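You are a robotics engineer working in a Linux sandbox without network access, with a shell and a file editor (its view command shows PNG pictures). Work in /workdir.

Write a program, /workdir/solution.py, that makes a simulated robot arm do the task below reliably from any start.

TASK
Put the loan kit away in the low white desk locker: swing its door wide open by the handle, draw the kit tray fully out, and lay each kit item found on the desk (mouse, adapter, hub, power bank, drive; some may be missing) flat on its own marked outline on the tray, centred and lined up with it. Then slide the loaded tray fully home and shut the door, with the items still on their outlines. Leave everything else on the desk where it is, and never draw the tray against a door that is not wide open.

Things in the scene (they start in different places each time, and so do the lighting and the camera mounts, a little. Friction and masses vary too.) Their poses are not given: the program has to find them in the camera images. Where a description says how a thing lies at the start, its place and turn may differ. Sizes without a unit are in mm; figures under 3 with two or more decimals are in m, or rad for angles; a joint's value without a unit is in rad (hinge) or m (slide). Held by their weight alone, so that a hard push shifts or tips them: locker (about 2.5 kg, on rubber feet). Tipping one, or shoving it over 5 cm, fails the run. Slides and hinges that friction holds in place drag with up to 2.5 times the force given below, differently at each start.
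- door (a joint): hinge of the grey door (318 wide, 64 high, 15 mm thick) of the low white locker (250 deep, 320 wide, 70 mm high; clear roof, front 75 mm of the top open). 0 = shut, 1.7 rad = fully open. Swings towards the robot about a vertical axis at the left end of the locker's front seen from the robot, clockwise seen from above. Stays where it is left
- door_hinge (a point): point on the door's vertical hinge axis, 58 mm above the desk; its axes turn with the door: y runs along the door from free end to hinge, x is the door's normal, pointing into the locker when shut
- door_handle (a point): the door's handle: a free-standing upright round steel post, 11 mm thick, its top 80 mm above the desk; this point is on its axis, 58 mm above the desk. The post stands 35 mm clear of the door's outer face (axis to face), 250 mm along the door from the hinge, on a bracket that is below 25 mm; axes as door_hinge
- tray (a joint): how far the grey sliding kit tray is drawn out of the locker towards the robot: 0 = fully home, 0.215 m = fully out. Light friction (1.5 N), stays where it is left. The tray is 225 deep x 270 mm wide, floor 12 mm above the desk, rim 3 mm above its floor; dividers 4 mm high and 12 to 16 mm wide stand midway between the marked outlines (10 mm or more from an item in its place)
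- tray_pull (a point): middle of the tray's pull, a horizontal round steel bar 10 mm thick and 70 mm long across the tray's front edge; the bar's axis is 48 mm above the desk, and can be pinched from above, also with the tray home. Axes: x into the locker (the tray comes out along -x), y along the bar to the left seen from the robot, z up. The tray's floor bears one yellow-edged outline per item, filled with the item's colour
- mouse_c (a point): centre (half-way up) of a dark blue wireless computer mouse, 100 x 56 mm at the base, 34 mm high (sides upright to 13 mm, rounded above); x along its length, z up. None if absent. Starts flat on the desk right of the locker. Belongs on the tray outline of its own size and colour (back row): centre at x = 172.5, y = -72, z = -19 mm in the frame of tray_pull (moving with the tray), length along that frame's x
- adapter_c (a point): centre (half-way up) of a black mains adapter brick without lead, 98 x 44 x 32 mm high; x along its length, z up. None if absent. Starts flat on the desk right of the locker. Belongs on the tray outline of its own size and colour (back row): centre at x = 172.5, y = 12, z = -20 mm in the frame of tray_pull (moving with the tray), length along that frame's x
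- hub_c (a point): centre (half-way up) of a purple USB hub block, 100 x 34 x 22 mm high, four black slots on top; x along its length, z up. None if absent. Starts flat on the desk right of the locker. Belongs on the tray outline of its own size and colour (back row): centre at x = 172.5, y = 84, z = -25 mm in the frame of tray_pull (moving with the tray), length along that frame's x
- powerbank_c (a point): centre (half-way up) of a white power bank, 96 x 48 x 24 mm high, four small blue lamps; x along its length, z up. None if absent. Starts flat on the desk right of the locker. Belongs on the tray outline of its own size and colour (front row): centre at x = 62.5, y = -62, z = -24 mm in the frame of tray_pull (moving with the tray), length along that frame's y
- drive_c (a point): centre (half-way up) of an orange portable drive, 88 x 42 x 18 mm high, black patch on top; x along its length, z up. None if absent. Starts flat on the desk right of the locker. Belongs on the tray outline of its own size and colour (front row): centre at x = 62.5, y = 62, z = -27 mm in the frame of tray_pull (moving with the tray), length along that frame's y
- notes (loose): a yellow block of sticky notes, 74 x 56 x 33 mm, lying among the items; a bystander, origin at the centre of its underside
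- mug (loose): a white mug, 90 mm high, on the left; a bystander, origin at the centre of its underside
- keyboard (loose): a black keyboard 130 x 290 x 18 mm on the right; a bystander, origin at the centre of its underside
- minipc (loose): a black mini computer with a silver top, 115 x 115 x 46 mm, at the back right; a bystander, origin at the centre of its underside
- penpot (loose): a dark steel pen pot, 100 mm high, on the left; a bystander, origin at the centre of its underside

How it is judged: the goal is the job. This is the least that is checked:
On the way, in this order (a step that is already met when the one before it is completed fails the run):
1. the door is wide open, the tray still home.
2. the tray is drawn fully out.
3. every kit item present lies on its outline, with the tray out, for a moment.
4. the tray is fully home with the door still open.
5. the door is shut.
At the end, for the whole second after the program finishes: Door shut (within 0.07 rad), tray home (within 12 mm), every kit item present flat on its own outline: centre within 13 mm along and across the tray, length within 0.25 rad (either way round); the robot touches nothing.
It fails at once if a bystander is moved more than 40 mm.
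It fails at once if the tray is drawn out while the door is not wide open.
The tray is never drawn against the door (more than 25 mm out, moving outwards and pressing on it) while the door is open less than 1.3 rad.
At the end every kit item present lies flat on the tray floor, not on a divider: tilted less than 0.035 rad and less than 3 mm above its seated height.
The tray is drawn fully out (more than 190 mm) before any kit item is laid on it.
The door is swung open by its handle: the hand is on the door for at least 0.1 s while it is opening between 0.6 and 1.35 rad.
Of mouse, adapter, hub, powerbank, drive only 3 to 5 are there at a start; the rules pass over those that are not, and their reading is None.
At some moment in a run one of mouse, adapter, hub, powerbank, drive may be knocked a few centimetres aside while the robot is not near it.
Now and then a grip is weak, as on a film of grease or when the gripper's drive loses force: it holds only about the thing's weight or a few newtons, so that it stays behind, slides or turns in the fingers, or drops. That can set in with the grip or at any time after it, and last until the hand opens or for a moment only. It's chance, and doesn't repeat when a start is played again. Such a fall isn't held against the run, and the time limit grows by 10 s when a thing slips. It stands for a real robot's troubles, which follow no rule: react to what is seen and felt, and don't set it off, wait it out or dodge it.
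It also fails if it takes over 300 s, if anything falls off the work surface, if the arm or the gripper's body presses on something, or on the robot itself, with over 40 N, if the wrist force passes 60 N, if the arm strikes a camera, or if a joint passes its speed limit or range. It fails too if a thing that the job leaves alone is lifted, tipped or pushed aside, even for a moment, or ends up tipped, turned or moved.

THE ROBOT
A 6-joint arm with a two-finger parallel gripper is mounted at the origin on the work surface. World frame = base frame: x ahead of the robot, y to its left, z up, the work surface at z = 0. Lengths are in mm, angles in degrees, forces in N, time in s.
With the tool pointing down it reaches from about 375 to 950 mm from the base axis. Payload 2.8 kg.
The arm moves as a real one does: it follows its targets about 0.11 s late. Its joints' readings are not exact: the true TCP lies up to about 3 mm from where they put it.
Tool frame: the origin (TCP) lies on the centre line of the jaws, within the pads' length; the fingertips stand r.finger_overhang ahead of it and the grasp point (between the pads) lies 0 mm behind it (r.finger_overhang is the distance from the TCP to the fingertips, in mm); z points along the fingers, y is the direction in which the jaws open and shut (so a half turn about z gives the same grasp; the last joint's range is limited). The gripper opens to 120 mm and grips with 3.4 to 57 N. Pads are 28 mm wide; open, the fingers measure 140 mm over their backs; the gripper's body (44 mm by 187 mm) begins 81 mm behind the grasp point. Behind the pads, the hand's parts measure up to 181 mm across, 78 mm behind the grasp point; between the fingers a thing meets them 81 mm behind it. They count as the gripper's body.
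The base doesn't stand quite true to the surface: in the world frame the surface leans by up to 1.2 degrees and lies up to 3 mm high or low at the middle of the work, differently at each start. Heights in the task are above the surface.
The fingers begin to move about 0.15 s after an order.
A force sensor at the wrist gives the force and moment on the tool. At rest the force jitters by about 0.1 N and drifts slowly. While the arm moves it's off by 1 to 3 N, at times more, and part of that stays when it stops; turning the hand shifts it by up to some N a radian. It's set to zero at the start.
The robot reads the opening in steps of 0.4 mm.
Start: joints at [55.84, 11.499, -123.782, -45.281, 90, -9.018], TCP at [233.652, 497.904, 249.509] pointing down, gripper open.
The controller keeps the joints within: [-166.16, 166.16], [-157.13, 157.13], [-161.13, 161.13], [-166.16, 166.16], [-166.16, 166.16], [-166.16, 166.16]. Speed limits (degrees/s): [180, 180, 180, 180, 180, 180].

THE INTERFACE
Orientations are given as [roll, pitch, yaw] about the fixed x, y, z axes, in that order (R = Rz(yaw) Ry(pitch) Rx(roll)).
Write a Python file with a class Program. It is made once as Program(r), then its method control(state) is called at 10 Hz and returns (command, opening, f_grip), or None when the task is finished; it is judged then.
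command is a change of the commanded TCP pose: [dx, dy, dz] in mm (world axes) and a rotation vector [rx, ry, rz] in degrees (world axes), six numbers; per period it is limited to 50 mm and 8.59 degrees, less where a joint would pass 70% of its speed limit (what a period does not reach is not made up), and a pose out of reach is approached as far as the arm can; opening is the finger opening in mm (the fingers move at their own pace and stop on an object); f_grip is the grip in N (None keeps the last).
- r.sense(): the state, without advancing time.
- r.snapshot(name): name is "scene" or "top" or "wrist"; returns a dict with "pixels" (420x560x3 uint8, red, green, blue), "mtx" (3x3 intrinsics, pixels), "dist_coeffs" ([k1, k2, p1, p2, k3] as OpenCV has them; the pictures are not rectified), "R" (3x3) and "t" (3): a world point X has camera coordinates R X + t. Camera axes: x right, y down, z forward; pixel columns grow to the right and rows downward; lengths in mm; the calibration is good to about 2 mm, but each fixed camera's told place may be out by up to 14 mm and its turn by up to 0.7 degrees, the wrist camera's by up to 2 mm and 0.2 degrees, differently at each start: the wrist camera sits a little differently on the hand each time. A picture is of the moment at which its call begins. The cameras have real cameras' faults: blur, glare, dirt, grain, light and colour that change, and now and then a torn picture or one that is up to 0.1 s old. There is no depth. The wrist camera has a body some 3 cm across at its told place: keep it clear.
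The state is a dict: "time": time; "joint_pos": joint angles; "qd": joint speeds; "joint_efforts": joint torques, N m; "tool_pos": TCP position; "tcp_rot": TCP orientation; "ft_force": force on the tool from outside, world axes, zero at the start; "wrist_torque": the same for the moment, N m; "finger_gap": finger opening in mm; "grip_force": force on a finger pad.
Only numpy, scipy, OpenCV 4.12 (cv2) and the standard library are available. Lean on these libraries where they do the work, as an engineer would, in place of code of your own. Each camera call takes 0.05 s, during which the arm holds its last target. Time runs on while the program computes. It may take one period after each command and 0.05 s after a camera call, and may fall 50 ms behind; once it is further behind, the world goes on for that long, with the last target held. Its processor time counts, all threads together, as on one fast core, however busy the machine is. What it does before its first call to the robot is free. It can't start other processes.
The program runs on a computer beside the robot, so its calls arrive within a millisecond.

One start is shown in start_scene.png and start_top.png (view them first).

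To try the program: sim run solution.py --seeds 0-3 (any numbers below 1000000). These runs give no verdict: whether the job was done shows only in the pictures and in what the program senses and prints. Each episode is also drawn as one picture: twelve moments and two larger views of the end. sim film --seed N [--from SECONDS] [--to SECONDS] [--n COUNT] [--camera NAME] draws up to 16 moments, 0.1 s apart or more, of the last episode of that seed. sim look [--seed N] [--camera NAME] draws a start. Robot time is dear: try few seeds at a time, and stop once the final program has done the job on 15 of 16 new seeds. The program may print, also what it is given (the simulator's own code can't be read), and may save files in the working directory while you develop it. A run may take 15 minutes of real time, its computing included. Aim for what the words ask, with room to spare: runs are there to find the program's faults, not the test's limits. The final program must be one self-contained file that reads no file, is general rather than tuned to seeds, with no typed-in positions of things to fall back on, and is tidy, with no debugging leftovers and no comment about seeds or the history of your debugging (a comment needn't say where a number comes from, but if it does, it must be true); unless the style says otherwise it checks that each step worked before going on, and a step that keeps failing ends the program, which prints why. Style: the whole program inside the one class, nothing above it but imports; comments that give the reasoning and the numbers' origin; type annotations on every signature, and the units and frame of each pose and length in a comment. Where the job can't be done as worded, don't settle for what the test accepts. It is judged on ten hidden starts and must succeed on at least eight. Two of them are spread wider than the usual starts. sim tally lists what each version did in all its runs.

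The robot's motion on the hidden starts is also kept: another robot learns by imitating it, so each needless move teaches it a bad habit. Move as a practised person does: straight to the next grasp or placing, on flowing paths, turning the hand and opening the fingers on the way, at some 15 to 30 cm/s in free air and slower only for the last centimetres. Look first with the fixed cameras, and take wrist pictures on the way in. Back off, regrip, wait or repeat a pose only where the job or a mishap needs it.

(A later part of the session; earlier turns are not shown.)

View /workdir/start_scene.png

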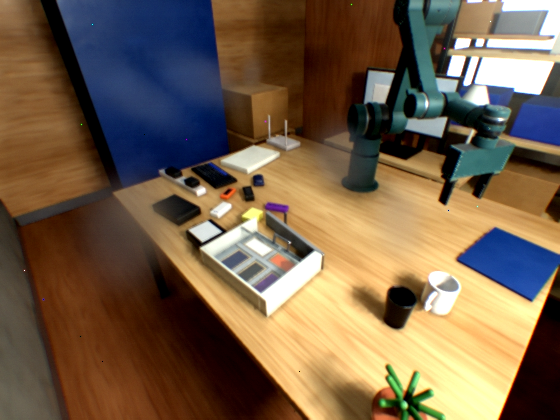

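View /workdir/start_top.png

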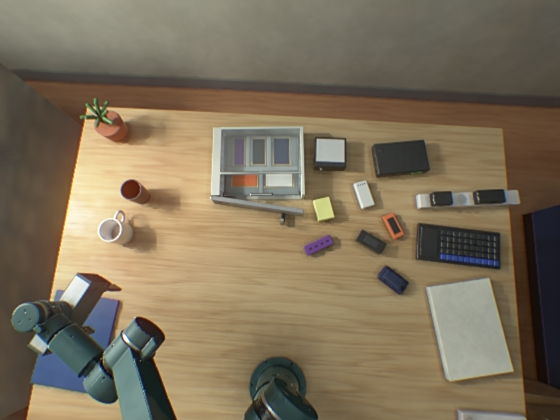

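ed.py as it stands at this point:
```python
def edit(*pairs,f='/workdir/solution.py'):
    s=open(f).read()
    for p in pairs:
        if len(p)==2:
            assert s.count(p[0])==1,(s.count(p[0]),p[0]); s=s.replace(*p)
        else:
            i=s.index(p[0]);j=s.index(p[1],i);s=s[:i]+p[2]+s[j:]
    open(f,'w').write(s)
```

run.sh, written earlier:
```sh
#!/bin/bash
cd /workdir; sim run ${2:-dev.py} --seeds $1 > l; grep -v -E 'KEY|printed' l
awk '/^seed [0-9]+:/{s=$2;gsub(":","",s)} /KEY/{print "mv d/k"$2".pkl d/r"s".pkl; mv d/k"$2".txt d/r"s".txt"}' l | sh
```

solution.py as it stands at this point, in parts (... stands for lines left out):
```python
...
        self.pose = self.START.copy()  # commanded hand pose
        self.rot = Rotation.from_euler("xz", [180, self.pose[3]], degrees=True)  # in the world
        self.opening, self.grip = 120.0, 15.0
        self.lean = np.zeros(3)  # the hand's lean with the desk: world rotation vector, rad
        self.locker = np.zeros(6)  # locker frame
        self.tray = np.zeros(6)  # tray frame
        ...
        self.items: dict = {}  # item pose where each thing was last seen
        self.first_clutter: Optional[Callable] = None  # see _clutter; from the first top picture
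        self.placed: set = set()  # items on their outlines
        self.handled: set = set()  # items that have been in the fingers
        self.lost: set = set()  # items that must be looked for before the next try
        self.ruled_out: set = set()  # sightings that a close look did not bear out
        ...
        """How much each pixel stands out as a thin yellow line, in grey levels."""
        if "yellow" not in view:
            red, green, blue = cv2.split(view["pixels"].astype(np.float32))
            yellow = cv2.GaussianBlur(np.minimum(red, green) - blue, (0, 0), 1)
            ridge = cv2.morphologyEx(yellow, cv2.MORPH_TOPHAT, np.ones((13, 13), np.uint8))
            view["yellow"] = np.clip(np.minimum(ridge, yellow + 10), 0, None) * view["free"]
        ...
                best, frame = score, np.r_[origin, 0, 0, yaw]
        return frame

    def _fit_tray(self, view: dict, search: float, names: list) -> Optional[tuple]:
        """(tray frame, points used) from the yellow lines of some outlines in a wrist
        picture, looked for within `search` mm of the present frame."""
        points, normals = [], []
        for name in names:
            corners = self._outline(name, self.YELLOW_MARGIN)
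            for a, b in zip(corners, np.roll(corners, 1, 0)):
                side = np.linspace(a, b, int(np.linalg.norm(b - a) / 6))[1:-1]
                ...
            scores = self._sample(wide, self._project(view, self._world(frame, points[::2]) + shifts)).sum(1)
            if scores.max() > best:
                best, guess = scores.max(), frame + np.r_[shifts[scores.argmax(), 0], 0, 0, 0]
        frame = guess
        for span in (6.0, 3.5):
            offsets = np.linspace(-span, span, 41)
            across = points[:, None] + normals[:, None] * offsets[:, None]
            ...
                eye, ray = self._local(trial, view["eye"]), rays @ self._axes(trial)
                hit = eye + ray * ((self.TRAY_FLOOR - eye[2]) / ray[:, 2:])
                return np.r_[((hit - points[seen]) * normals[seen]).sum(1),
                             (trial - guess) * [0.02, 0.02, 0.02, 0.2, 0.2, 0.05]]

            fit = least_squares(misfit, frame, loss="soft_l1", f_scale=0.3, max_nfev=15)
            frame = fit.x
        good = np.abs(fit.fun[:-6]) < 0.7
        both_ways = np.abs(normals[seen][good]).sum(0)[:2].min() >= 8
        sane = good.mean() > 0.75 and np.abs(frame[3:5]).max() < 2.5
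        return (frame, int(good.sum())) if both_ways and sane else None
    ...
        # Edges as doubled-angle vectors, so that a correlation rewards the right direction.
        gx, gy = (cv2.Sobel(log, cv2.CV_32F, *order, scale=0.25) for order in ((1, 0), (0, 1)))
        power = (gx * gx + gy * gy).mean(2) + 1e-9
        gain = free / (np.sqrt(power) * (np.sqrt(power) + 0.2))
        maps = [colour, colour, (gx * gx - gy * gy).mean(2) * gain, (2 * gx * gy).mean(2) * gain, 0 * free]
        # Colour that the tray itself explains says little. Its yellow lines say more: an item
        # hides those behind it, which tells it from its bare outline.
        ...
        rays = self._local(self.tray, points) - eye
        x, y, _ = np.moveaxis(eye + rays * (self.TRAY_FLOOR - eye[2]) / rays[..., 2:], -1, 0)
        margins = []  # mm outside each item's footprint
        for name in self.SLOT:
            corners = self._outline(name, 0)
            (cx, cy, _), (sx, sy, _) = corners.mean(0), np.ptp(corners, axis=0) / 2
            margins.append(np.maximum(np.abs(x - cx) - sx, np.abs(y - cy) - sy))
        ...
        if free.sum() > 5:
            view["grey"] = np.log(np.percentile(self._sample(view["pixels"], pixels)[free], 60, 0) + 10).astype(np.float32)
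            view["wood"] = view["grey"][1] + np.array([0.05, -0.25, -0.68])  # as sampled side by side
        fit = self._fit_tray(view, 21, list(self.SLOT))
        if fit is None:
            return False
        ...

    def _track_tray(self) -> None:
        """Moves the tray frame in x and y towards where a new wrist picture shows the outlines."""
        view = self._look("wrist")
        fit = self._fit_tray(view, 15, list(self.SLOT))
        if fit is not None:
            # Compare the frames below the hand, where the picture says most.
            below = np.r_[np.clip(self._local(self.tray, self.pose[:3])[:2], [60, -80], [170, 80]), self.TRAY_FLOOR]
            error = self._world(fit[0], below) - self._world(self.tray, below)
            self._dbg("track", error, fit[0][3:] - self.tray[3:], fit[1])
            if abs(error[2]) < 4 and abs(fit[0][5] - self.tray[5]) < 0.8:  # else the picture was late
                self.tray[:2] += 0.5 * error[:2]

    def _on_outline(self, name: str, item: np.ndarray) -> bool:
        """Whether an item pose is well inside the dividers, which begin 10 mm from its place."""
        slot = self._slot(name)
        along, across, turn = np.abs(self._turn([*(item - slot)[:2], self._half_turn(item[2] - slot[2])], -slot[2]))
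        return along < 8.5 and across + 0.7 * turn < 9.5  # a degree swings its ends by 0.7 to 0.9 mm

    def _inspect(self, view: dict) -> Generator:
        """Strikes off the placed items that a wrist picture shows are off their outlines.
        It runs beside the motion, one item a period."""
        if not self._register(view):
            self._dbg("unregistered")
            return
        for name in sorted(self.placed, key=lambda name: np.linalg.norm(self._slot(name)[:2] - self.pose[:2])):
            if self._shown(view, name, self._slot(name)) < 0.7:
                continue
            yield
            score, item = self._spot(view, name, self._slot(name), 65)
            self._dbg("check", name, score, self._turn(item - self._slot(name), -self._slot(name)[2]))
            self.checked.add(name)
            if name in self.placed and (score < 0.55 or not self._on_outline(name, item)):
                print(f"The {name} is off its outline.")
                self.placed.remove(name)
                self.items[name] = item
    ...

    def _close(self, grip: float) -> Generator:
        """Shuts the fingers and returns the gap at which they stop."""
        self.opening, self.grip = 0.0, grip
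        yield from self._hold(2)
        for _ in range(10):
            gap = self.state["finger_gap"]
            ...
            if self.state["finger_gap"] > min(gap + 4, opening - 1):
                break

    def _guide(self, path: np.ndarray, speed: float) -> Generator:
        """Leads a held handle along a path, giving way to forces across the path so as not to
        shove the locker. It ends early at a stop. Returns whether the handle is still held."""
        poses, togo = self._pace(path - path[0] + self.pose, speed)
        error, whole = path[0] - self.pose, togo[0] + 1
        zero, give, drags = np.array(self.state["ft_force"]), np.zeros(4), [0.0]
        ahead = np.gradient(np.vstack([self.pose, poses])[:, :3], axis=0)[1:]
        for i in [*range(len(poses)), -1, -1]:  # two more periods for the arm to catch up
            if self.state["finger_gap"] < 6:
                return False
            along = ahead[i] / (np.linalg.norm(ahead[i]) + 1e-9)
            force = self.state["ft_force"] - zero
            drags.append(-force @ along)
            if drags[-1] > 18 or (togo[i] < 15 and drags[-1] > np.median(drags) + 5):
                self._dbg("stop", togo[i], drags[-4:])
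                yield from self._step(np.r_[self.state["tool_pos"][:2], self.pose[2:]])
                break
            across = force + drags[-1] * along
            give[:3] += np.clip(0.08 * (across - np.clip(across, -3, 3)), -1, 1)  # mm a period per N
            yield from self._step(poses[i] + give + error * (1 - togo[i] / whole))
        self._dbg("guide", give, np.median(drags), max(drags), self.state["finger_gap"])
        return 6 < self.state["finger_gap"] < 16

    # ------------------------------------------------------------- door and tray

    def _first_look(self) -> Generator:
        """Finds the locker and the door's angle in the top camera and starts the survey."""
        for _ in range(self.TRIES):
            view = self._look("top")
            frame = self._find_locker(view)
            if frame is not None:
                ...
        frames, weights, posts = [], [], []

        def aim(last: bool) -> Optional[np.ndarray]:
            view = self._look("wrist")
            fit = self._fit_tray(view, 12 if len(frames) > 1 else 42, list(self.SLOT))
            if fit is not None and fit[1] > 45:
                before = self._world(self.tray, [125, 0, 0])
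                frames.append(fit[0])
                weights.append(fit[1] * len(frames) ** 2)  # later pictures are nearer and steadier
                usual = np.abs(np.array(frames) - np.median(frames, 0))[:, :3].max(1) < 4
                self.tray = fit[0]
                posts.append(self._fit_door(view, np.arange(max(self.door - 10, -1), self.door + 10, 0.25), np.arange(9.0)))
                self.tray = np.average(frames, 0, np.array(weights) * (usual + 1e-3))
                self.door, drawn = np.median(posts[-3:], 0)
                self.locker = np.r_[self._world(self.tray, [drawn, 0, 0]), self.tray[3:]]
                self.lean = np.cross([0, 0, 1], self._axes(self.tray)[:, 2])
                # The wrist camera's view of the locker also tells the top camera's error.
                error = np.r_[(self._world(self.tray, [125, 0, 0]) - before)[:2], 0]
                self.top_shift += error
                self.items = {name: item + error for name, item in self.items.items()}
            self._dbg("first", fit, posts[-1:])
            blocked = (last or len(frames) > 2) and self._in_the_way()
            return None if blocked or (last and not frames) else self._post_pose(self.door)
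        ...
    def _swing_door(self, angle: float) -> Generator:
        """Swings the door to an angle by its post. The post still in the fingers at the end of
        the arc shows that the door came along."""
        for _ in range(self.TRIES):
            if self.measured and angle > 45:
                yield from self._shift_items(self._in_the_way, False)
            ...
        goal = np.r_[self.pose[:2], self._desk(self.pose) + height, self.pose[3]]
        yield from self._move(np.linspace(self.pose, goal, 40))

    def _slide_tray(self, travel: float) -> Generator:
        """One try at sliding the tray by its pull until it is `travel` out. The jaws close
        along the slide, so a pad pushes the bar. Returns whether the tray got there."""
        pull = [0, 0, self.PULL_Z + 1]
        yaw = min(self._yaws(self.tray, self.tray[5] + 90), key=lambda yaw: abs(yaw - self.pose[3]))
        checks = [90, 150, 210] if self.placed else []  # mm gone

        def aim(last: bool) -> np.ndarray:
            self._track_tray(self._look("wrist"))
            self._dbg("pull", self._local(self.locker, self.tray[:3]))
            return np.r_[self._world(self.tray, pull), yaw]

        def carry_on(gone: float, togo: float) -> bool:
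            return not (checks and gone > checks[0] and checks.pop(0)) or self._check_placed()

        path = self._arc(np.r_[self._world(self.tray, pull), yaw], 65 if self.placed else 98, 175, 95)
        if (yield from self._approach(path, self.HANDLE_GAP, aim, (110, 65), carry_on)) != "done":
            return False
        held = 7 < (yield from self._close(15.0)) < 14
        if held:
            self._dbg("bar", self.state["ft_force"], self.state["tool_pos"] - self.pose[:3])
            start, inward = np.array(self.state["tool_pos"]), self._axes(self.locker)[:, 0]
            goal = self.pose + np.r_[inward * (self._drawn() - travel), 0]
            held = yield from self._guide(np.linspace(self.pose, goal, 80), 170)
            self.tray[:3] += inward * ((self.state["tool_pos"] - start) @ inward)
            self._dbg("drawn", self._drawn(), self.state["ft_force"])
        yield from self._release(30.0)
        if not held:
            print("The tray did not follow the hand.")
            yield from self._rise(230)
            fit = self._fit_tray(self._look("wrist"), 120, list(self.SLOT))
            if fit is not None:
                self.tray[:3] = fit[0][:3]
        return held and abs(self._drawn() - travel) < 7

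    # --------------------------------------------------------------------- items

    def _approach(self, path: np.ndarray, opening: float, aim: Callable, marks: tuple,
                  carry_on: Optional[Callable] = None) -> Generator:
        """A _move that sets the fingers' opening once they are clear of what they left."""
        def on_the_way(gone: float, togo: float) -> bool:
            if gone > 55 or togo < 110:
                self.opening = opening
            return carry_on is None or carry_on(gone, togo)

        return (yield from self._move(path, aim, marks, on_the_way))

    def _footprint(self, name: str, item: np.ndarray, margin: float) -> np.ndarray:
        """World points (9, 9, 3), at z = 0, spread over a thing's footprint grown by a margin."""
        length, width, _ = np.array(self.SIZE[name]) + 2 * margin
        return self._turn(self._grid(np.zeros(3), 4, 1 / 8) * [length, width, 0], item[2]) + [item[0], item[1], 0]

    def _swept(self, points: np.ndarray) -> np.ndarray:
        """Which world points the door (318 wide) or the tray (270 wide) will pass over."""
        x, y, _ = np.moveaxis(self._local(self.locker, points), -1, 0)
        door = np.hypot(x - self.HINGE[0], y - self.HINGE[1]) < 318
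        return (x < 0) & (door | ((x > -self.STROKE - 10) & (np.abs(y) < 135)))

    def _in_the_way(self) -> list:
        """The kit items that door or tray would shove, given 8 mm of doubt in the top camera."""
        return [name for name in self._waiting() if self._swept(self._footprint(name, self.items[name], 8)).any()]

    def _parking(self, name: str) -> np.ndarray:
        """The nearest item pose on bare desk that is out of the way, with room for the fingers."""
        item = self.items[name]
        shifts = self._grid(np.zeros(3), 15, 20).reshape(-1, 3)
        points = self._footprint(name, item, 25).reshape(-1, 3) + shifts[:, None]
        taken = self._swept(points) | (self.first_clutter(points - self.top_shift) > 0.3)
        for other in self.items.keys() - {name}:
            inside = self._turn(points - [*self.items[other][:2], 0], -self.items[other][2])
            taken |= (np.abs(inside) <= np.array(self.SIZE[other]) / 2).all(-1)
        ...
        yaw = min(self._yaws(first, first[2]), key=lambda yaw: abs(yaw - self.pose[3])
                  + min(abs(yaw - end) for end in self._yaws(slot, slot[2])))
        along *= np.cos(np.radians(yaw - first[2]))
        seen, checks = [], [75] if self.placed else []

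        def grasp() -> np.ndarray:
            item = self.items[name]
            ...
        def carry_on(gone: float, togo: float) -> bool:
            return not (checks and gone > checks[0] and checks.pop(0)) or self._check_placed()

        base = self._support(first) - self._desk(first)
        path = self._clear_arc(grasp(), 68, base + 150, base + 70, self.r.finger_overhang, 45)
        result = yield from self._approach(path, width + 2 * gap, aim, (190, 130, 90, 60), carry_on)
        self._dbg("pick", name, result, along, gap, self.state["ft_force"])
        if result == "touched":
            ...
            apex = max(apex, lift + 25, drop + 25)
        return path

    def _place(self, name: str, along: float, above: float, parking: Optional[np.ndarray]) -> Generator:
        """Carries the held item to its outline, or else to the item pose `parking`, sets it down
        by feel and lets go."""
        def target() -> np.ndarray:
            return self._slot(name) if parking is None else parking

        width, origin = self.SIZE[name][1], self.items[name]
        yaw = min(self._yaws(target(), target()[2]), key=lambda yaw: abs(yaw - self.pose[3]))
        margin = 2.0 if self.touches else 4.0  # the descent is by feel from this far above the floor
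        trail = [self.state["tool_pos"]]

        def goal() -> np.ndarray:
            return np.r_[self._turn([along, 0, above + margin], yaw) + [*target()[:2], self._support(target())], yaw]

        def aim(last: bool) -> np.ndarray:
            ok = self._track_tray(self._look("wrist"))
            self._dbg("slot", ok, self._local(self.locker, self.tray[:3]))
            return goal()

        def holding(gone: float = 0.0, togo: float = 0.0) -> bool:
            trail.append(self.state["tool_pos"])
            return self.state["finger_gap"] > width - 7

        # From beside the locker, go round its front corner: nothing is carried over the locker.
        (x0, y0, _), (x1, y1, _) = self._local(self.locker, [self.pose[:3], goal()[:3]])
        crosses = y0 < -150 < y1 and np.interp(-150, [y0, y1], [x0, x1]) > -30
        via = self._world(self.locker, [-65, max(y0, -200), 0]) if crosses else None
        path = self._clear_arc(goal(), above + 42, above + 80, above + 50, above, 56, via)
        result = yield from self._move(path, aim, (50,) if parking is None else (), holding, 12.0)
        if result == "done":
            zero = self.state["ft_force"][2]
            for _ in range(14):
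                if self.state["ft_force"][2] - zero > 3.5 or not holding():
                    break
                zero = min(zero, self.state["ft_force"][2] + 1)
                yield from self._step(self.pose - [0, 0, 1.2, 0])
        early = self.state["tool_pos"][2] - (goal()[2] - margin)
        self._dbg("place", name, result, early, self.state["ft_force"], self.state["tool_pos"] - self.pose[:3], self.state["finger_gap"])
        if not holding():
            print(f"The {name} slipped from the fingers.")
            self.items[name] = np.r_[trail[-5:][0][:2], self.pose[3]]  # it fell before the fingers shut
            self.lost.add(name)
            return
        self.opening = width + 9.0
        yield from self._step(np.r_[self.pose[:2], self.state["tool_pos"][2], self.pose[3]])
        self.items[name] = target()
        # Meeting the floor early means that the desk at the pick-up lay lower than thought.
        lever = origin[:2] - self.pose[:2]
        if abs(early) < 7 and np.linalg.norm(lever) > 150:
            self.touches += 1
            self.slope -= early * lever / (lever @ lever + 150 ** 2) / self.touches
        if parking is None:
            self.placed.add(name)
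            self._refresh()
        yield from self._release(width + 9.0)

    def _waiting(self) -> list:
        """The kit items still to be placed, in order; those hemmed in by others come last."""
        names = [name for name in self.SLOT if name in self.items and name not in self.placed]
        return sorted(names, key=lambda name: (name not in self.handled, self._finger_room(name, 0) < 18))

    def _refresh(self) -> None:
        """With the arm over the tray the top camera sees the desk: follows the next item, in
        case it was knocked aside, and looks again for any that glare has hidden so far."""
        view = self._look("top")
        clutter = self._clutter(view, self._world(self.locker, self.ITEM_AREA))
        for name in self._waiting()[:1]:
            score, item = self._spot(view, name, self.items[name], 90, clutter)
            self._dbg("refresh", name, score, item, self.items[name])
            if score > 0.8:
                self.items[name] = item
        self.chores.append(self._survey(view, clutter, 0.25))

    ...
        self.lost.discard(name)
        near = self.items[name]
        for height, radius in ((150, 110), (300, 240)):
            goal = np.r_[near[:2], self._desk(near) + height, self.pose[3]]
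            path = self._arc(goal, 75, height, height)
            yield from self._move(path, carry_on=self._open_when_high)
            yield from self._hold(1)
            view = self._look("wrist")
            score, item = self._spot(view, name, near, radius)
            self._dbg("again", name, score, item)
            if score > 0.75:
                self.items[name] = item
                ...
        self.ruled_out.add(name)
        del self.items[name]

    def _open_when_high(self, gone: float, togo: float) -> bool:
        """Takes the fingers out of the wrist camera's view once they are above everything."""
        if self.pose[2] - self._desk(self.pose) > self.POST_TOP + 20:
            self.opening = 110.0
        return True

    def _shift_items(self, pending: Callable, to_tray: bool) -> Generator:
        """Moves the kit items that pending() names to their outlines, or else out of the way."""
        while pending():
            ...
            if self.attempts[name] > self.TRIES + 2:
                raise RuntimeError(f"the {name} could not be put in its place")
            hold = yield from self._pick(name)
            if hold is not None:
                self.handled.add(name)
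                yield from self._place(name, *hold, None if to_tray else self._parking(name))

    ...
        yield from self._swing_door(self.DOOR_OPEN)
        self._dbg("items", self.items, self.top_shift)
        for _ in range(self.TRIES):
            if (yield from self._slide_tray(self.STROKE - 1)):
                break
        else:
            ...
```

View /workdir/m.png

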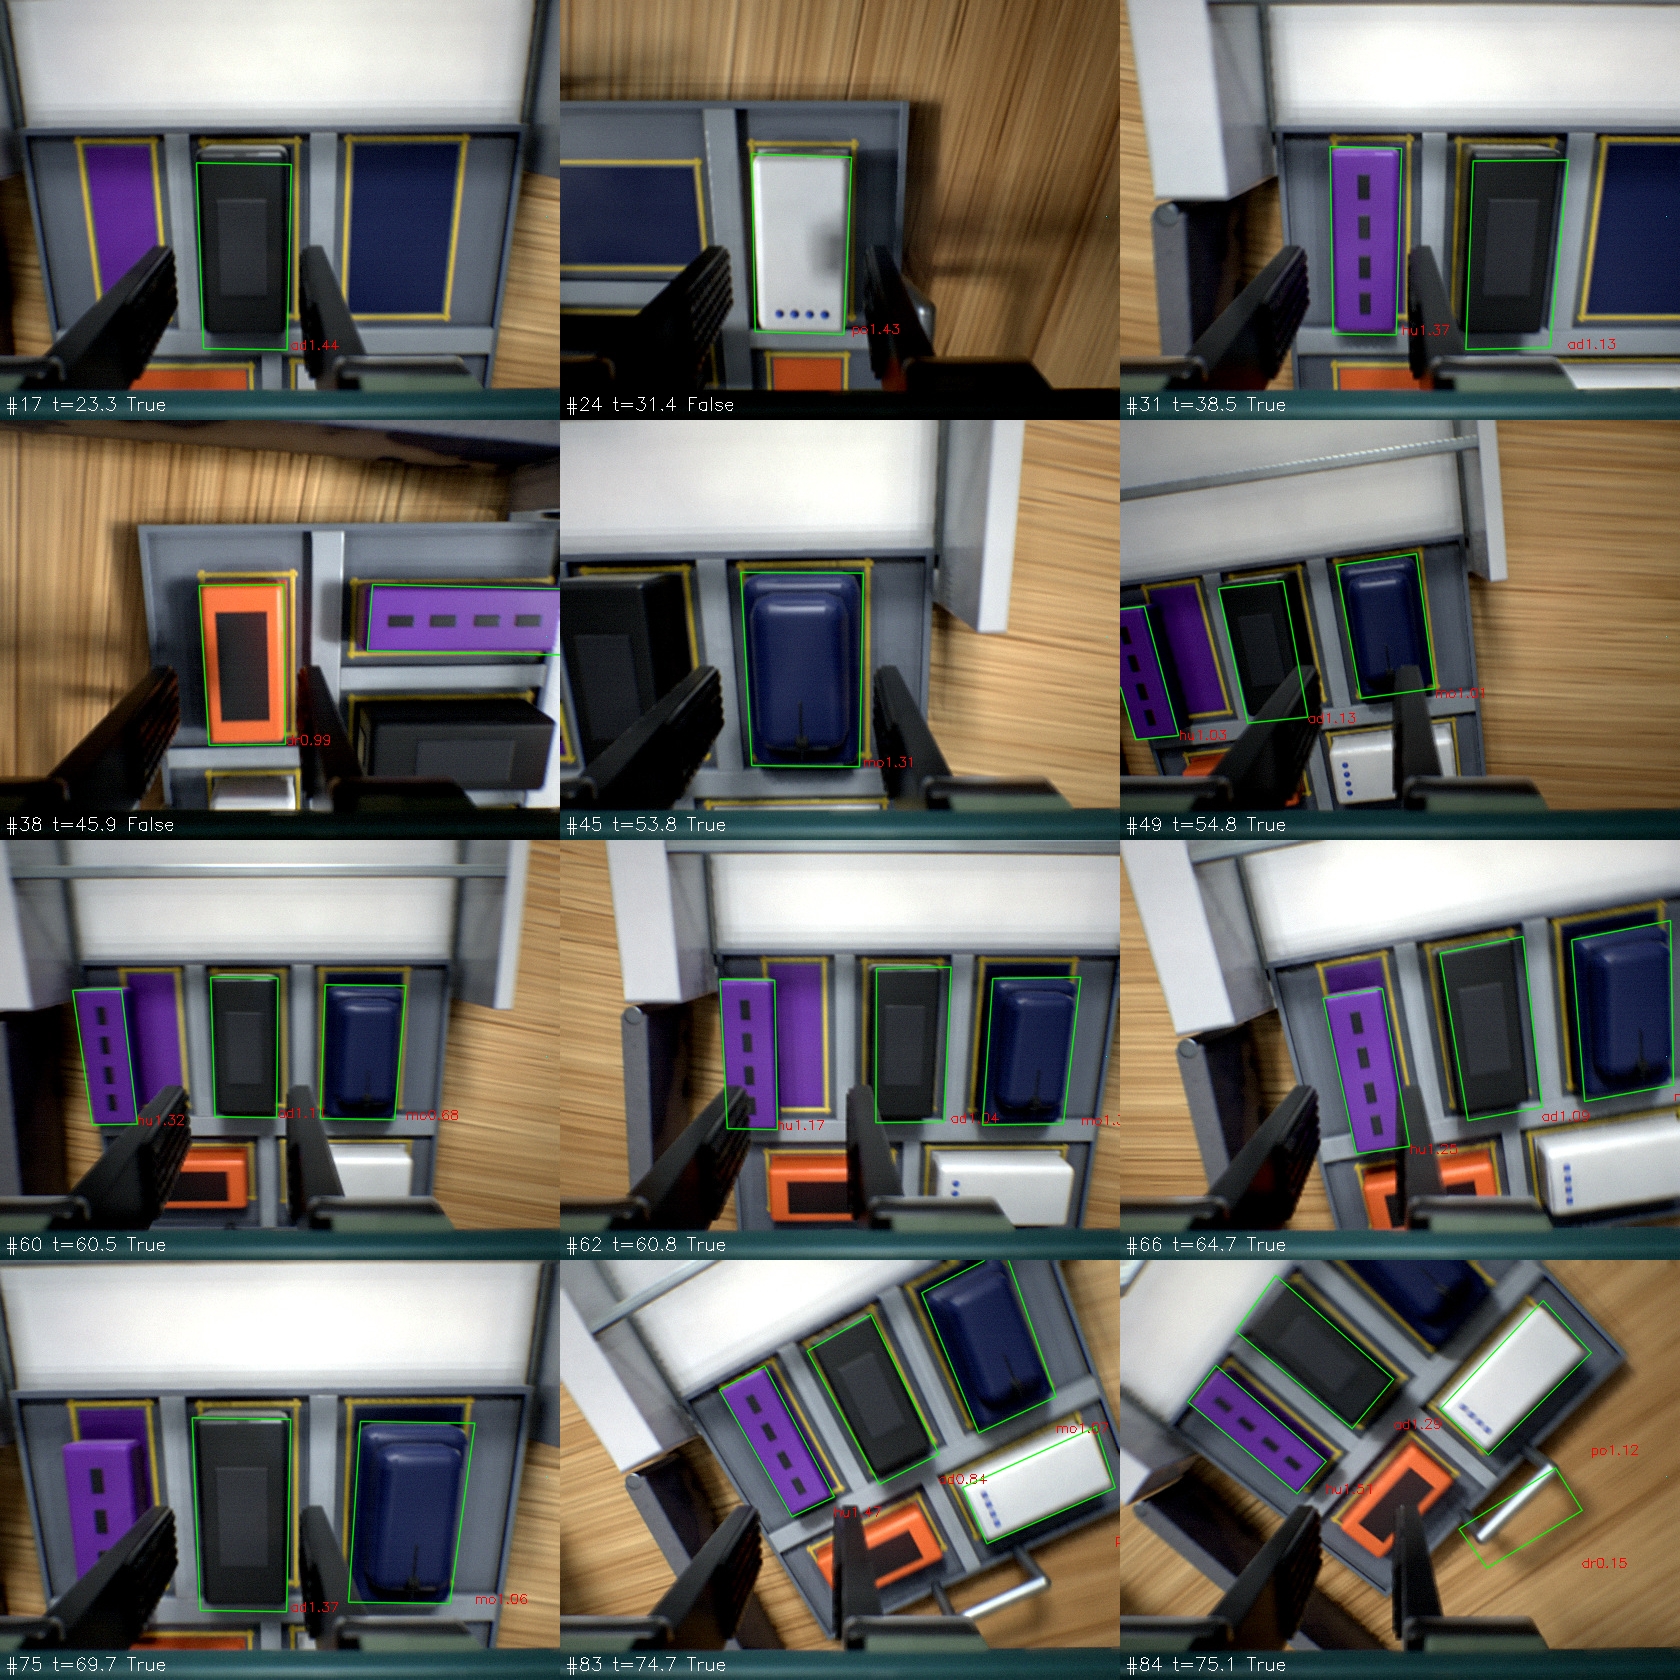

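```bash
cd /workdir; python3 - <<'E'
from ed import edit
edit(
('np.minimum(red, green) - blue, (0, 0), 1)','np.minimum(red, 1.7 * green - 0.7 * red) - blue, (0, 0), 1)  # not orange'),
('''        gain = free / (np.sqrt(power) * (np.sqrt(power) + 0.2))
''','''        beside = 0.3 + 0.7 * cv2.dilate(self._ramp(colour, 0.1, 0.6), None, iterations=int(np.ceil(3 / step)))
        gain = free * beside / (np.sqrt(power) * (np.sqrt(power) + 0.2))
'''),
('search: float, names: list)','search: float)'),('yellow lines of some outlines','yellow lines of the outlines'),('''        for name in names:
            corners = self._outline(name, self.Y''','''        for name in self.SLOT:
            corners = self._outline(name, self.Y'''),
('''        frame = guess
''','''        frame, lean = guess, 3.0 if self.measured else 0.2  # the desk's lean, once known, is kept
'''),('0.02, 0.2, 0.2, 0.05]','0.02, lean, lean, 0.05]'),('sum(0)[:2].min() >= 8','sum(0)[:2].min() >= 5'),
('''        # One''','''''') if 0 else ('''def _on_outline(self, name: str, item: np.ndarray) -> bool:
        """Whether an item pose is well inside the dividers, which begin 10 mm from its place."""''','''def _offset(self, name: str, item: np.ndarray) -> float:
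        """How far an item's sides stand out from their place. The dividers begin at 10 mm."""'''),
('return along < 8.5 and across + 0.7 * turn < 9.5','return max(along, across + 0.7 * turn)'),
('''        if not self._register(view):
            self._dbg("unregistered")
            return
''','''        limit = 9.5 if self._register(view) else 14.0
'''),('self._dbg("check", name,','self._dbg("check", limit, name,'),
('''            self.checked.add(name)
            if name in self.placed and (score < 0.55 or not self._on_outline(name, item)):
''','''            if score > 0.55 and self._offset(name, item) < limit:
                self.checked.add(name)
            elif name in self.placed and (name not in self.checked or (score > 0.9 and self._offset(name, item) > 20)):
'''),
('''        self.opening, self.grip = 0.0, grip
''','''        self.opening, self.grip, self.tare = 0.0, grip, np.array(self.state["ft_force"])
'''),
('''        self.lean = np.zeros(3)''','''        self.tare = np.zeros(3)  # wrist force just before the last grip, world axes
        self.lean = np.zeros(3)'''),
('    def _guide(','    # ------------------------------------------------------------- door','''    def _guide(self, path: np.ndarray, speed: float) -> Generator:
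        """Leads a held handle along a path, giving way to forces across the path so as not to
        shove the locker. It ends early at a stop. Returns whether the handle is still held."""
        poses, togo = self._pace(path - path[0] + self.pose, speed)
        error = path[0] - self.pose  # made up along the way
        give, drags = np.zeros(4), []
        ahead = np.gradient(np.vstack([self.pose, poses])[:, :3], axis=0)[1:]
        for i in [*range(len(poses)), -1, -1]:  # two more periods for the arm to catch up
            if self.state["finger_gap"] < 6:
                return False
            along = ahead[i] / (np.linalg.norm(ahead[i]) + 1e-9)
            force = self.state["ft_force"] - self.tare
            drags.append(-force @ along)
            # The tray drags with up to 7 N; the locker weighs 25 N.
            if len(drags) > 4 and drags[-1] > (np.median(drags) + 5 if togo[i] < 12 else 16):
                self._dbg("stop", togo[i], drags[-4:])
                yield from self._step(np.r_[self.state["tool_pos"][:2], self.pose[2:]])
                break
            across = force + drags[-1] * along  # up to 5 N of this is the sensor's own error
            give[:3] += np.clip(0.06 * (across - np.clip(across, -5, 5)), -1, 1)  # mm a period per N
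            yield from self._step(poses[i] + give + error * (1 - togo[i] / (togo[0] + 1)))
        self._dbg("guide", give, np.median(drags), max(drags), self.state["finger_gap"])
        return 6 < self.state["finger_gap"] < 16

'''),
('    def _slide_tray(','    # --------------------------------------------------------------------- items','''    def _slide_tray(self, travel: float) -> Generator:
        """One try at sliding the tray by its pull until it is `travel` out. The jaws close
        along the slide, so a pad pushes the bar. Returns whether the tray got there. A loaded
        tray is inspected on the way to the pull, and left if an item needs putting right."""
        pull = [0, 0, self.PULL_Z + 1]
        yaw = min(self._yaws(self.tray, self.tray[5] + 90), key=lambda yaw: abs(yaw - self.pose[3]))

        def aim(last: bool) -> np.ndarray:
            self._track_tray()
            return np.r_[self._world(self.tray, pull), yaw]

        lift, apex = (65, 215) if self.placed else (98, 150)
        path = self._arc(np.r_[self._world(self.tray, pull), yaw], lift, apex, 100)
        if (yield from self._approach(path, self.HANDLE_GAP, aim, (45,), self._watch_tray(95, 170, 230, 290))) != "done":
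            return False
        if travel < 100 and (self._waiting() or self.placed - self.checked):
            yield from self._look_over_tray()
            return False
        held = 7 < (yield from self._close(15.0)) < 14
        if held:
            self._dbg("bar", self.state["ft_force"], self.state["tool_pos"] - self.pose[:3])
            inward = self._axes(self.locker)[:, 0]
            stroke = self._drawn() - travel
            goal = self.pose + np.r_[inward * (stroke + 1.5 * np.sign(stroke)), 0]  # just onto the stop
            held = yield from self._guide(np.linspace(self.pose, goal, 80), 170)
            self.tray[:3] += inward * self._local(self.tray, self.state["tool_pos"])[0]
            self._dbg("drawn", self._drawn(), self.state["ft_force"])
        yield from self._release(30.0)
        if not held:
            print("The tray did not follow the hand.")
            yield from self._rise(230)
            fit = self._fit_tray(self._look("wrist"), 90)
            if fit is not None:
                self.tray[:2] = fit[0][:2]
        return held and abs(self._drawn() - travel) < 7

    def _watch_tray(self, *marks: float) -> Callable:
        """A carry_on for _move that inspects the placed items as the hand has gone each of `marks`
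        mm, and gives the move up when one is found off its outline."""
        due, count = list(marks) if self.placed else [], len(self.placed)

        def carry_on(gone: float, togo: float) -> bool:
            if due and gone > due[0] and self.placed - self.checked:
                due.pop(0)
                self.chores.insert(0, self._inspect(self._look("wrist")))
            return len(self.placed) == count

        return carry_on

    def _look_over_tray(self) -> Generator:
        """Inspects the placed items from a standstill above the tray."""
        yield from self._hover(self._world(self.tray, [110, 0, 0]), 230)
        for _ in self._inspect(self._look("wrist")):
            yield from self._hold(1)
        self.checked |= self.placed

    def _hover(self, over: np.ndarray, height: float) -> Generator:
        """Holds the hand `height` above the desk at a world point, its fingers out of the view."""
        def open_when_high(gone: float, togo: float) -> bool:
            if self.pose[2] - self._desk(self.pose) > self.POST_TOP + 40:
                self.opening = 110.0
            return True

        yaw = min(self._yaws(over, self.pose[3]), key=lambda yaw: abs(yaw - self.pose[3]))
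        goal = np.r_[over[:2], self._desk(over) + height, self.pose[3] + np.clip(yaw - self.pose[3], -60, 60)]
        yield from self._move(self._arc(goal, 95, height, height), carry_on=open_when_high)
        yield from self._hold(1)

'''),
('''        seen, checks = [], [75] if self.placed else []
''','''        seen = []
'''),
('''            view = self._look("wrist")
            score, item = self._spot(view, name, self.items[name], 40''','''        base = self._support''','''            view = self._look("wrist")
            exact = on_tray and self._register(view)
            score, item = self._spot(view, name, self.items[name], 60 if seen else 90)
            self._dbg("aim", name, score, item, self._shown(view, name, item), exact)
            if score > 0.7 and self._shown(view, name, item) > 0.6:
                if exact and name in self.laid and self._offset(name, item) < 7:  # a false alarm
                    self.placed.add(name)
                    self.checked.add(name)
                    return None
                if not seen and self._is_twin(view, name, item, score):
                    return None
                seen.append(np.r_[item[:2], yaw + self._half_turn(item[2] - yaw)])
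                self.items[name] = np.median(seen[-3:], 0) if len(seen) > 2 else seen[-1]
            if last and not seen:
                self.lost.add(name)
                return None
            return grasp()

'''),
('''        base = self._support(first) - self._desk(first)
''',''),
('''        seen = []
''','''        base = self._support(first) - self._desk(first)
        seen, on_tray = [], 0 < base < 20
'''),
('(190, 130, 90, 60), carry_on)','(160, 115, 80, 52), self._watch_tray(95))'),
('''    def _place(''','    def _waiting','''    def _place(self, name: str, along: float, above: float, parking: Optional[np.ndarray]) -> Generator:
        """Carries the held item to its outline, or else to the item pose `parking`, sets it down
        by feel and lets go. Returns False, still holding it, if something lies on the outline."""
        def target() -> np.ndarray:
            return self._slot(name) if parking is None else parking

        (length, width, height), origin = self.SIZE[name], self.items[name]
        yaw = min(self._yaws(target(), target()[2]), key=lambda yaw: abs(yaw - self.pose[3]))
        margin = 1.5 if self.touches else 3.5  # the descent is by feel from this far above the floor
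        self.held = np.vstack([self._rectangle(length + 8, width + 2, z) for z in (above, above - height)]) - [along, 0, 0]
        trail = []

        def goal() -> np.ndarray:
            return np.r_[self._turn([along, 0, above + margin], yaw) + [*target()[:2], self._support(target())], yaw]

        def aim(last: bool) -> np.ndarray:
            self._track_tray()
            return goal()

        def holding(gone: float = 0.0, togo: float = 0.0) -> bool:
            trail.append(self.state["tool_pos"])
            return self.state["finger_gap"] > width - 7

        # From beside the locker, go round its front corner: nothing is carried over the locker.
        (x0, y0, _), (x1, y1, _) = self._local(self.locker, [self.pose[:3], goal()[:3]])
        crosses = y0 < -150 < y1 and np.interp(-150, [y0, y1], [x0, x1]) > -30
        via = self._world(self.locker, [-65, max(y0, -200), 0]) if crosses else None
        scale = np.clip(np.hypot(x1 - x0, y1 - y0) / 70, 0.5, 1)  # a short hop needs less height
        path = self._clear_arc(goal(), *(above + scale * np.array([42, 80, 50])), above, 56, via)
        result = yield from self._move(path, aim, (35,) if parking is None else (), holding, 12.0)
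        if result == "done":
            forces = [self.state["ft_force"][2]]
            while len(forces) < 15 and forces[-1] - np.median(forces[:3]) < 4 and holding():
                yield from self._step(self.pose - [0, 0, 1.2, 0])
                forces.append(self.state["ft_force"][2])
            self._dbg("forces", forces)
        early = self.state["tool_pos"][2] - (goal()[2] - margin)
        self._dbg("place", name, result, early, self.state["ft_force"], self.state["tool_pos"] - self.pose[:3], self.state["finger_gap"])
        if parking is None and early > 10 and holding():
            print(f"The {name} met something above its outline.")
            return False
        self.held = None
        self.checked.clear()
        if not holding():
            print(f"The {name} slipped from the fingers.")
            self.items[name] = np.r_[trail[-5:][0][:2], self.pose[3]]  # it fell before the fingers shut
            self.lost.add(name)
            return True
        self.opening = width + 9.0
        yield from self._step(np.r_[self.pose[:2], self.state["tool_pos"][2], self.pose[3]])
        self.items[name] = target()
        # Meeting the floor early means that the desk at the pick-up lay lower than thought.
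        lever = origin[:2] - self.pose[:2]
        if abs(early) < 7 and np.linalg.norm(lever) > 150 and self.attempts[name] == 1:
            self.touches += 1
            self.slope -= early * lever / (lever @ lever + 150 ** 2) / self.touches
        if parking is None:
            self.placed.add(name)
            self.laid.add(name)
            self._refresh()
        yield from self._release(width + 9.0)
        return True

'''),
('''            goal = np.r_[near[:2], self._desk(near) + height, self.pose[3]]
''','''            self._dbg("again"''','''            yield from self._hover(near, height)
            view = self._look("wrist")
            if self._support(near) > self._desk(near):
                self._register(view)
            score, item = self._spot(view, name, near, radius)
'''),
('    def _open_when_high','    def _shift_items',''),
('''            if hold is not None:
''','    def _job','''            if hold is None:
                continue
            self.handled.add(name)
            self.laid.discard(name)
            if not (yield from self._place(name, *hold, None if to_tray else self._parking(name))):
                yield from self._place(name, *hold, self._parking(name))
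                yield from self._look_over_tray()

'''),
('self.STROKE - 1)','self.STROKE)'),
('''        self.handled: set''','''        self.laid: set = set()  # items last let go on their outlines
        self.handled: set'''),
('''(name not in self.handled, self._finger_room(name, 0) < 18))''','''(not self._swept(self._footprint(name, self.items[name], 0)).any(),
                                               name not in self.handled, self._finger_room(name, 0) < 18))'''),
('in order; those hemmed in by others come last.','in order: strays on the tray first, hemmed-in ones last.'),
('''            if score > 0.8:
''','''            if score > 0.8 and self._support(item) == self._desk(item):
'''),
('''        for _ in range(self.TRIES):
            yield from self._shift_items(self._w''','''        for _ in range(2 * self.TRIES):
            yield from self._shift_items(self._w'''),
('''            if self._shown(view, name, self._slot(name)) < 0.7:
''','''            if name in self.checked or self._shown(view, name, self._slot(name)) < 0.7:
'''),
('elif name in self.placed and (name not in self.checked or (score > 0.9 and self._offset(name, item) > 20)):','elif name in self.placed - self.checked:'),
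)
s=open('solution.py').read().replace(', list(self.SLOT))',')');open('solution.py','w').write(s)
E
./run.sh 0; cat d/r0.txt
```

```text
seed 0: ran (38.25 s, 1.25 s of it while the program computed)
  peaks (forces smoothed over 0.04 s; joint_speed as a share of its limit): {'wrist_N': 11.14, 'joint_speed': 0.54}
    The drive is off its outline.
    Stopped: the drive is lost
seed 0 drawn, picture: /workdir/pics/film_32_0.png
1 run
1.9 #1 first ([561.2 155.3   4.2   1.4  -0.7   4.5] 94) ((9.25 3.00))
2.1 #2 first ([561.  154.1   3.1   0.7  -0.8   4.8] 124) ((9.25 3.00))
2.3 #3 first ([559.8 154.3   5.5   0.9  -0.3   4.8] 127) ((9.25 3.00))
2.5 #4 first ([559.9 153.1   2.2  -0.   -0.7   4.8] 110) ((9.25 3.00))
2.7 #5 first ([558.4 153.7   7.    1.   -0.1   4.8] 89) ((9.25 3.00))
3.8 #5 post [-1.2 -0.6 -0. ] [ 0.7 -0.3  0.5]
6.5 #5 guide [0.6 0.  1.6 0. ] 1.35 3.08 10.64
6.5 #5 door now 94.89 [ 4.2 -1.8  6.2]
6.7 #5 items notes[ 466.2 -392.1   16. ] hub[ 570.7 -285.6    4. ] drive[460.7 -37.1 168. ] mouse[ 678.2 -188.6   50. ] [-11.    4.2   0. ]
8.5 #6 track [-0.2 -0.6  4.6] [0.1 0.6 0.4] 104
9.6 #6 bar [ 0.4 -2.4 -0. ] [0.2 0.  0.3]
11.6 #6 guide [ 0.   1.  -0.9  0. ] 3.53 6.61 9.54
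11.6 #6 drawn 211.85 [3.3 0.6 2.3]
11.8 #7 refresh hub 1.20 [ 570.7 -285.6    4. ] [ 570.7 -285.6    4. ]
13.8 #8 aim hub 1.14 [ 580.2 -288.6    6. ] 0.79 False
14.0 #9 aim hub 1.47 [ 578.7 -288.6    6. ] 1.00 False
14.2 #10 aim hub 1.36 [ 578.7 -288.6    6. ] 0.94 False
14.4 #11 aim hub 1.23 [ 577.2 -288.6    6. ] 0.90 False
15.2 #11 pick hub done 0.00 10 [ 0.2 -0.2 -0. ]
15.5 #11 closed 33.76 25.00 [ 0.8 -0.7  0.4] [ 0.1 -0.1  0.2]
18.0 #12 track [-1.9 -2.   3.7] [0.4 0.  0.7] 82
19.1 #12 forces (-0.87 -0.89 -0.65 -0.69 1.56 7.86)
19.1 #12 place hub done 0.16 [-0.9 -1.4  7.9] [1.3 0.4 2.7] 33.76
19.2 #13 refresh drive 1.08 [460.7 -37.1 168. ] [460.7 -37.1 168. ]
20.2 #14 check 9.50 hub 0.79 [ 0.2  2.5 -2.8]
20.7 #15 aim drive 0.49 [467.2 -43.6 168. ] 1.00 False
21.0 #16 aim drive 0.56 [468.7 -43.6 168. ] 0.90 False
21.1 #17 aim drive 0.34 [468.7 -43.6 170. ] 0.86 False
21.4 #18 aim drive 0.34 [466.2 -42.1 168. ] 1.00 False
21.4 #18 pick drive given up -0.00 10 [-0.4 -1.1 -0.2]
22.5 #19 again drive 0.63 [466.2 -42.6 170. ]
24.0 #20 again drive 0.94 [465.7 -40.6 170. ]
24.7 #21 aim drive 0.81 [465.7 -42.1 170. ] 1.00 False
25.0 #22 aim drive 0.55 [465.7 -42.1 170. ] 1.00 False
25.1 #23 aim drive 0.55 [465.7 -42.1 170. ] 1.00 False
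25.4 #24 aim drive 0.39 [467.2 -43.6 170. ] 1.00 False
26.1 #24 pick drive done -0.00 10 [ 1.7 -1.4 -1. ]
26.4 #24 closed 41.84 25.00 [ 0.9 -1.3 -0.1] [ 0.5 -0.1  0.3]
28.1 #25 track [-0.4  1.5  0.4] [-0.1  0.   0.4] 96
29.1 #25 forces (-0.85 -0.95 1.63 3.50)
29.1 #25 place drive done 0.01 [ 0.1 -3.   3.5] [ 0.9 -0.1  2.1] 41.84
29.2 #26 refresh mouse 0.91 [ 678.2 -187.1   50. ] [ 678.2 -188.6   50. ]
30.2 #27 check 9.50 drive 0.05 [-60.8  76.9  -8.8]
30.4 #27 pick mouse given up -0.00 10 [ 0.9 -2.7 -1.2]
30.8 #28 aim drive 0.05 [381.2 176.4   8. ] 0.69 False
31.1 #30 aim drive 0.26 [407.7 206.9  94. ] 0.86 False
31.3 #31 aim drive 0.24 [407.7 203.9  94. ] 0.80 False
31.5 #32 aim drive 0.17 [245.7  60.4  92. ] 0.93 False
31.5 #32 pick drive given up -0.00 10 [-1.6 -2.5  0.2]
32.7 #33 again drive 1.12 [408.7 211.9  94. ]
33.2 #34 aim drive -0.04 [407.7 194.9  94. ] 1.00 True
33.5 #36 aim drive 0.07 [390.2 276.4   0. ] 1.00 True
33.7 #37 aim drive 0.05 [399.7 288.9   0. ] 0.95 True
34.1 #38 aim drive 0.05 [333.2 135.9  80. ] 1.00 True
34.1 #38 pick drive given up -0.00 10 [ 1.3 -3.1  0.5]
35.2 #39 again drive 0.09 [512.7 246.9   4. ]
36.7 #40 again drive 0.11 [493.2 311.4   0. ]
```

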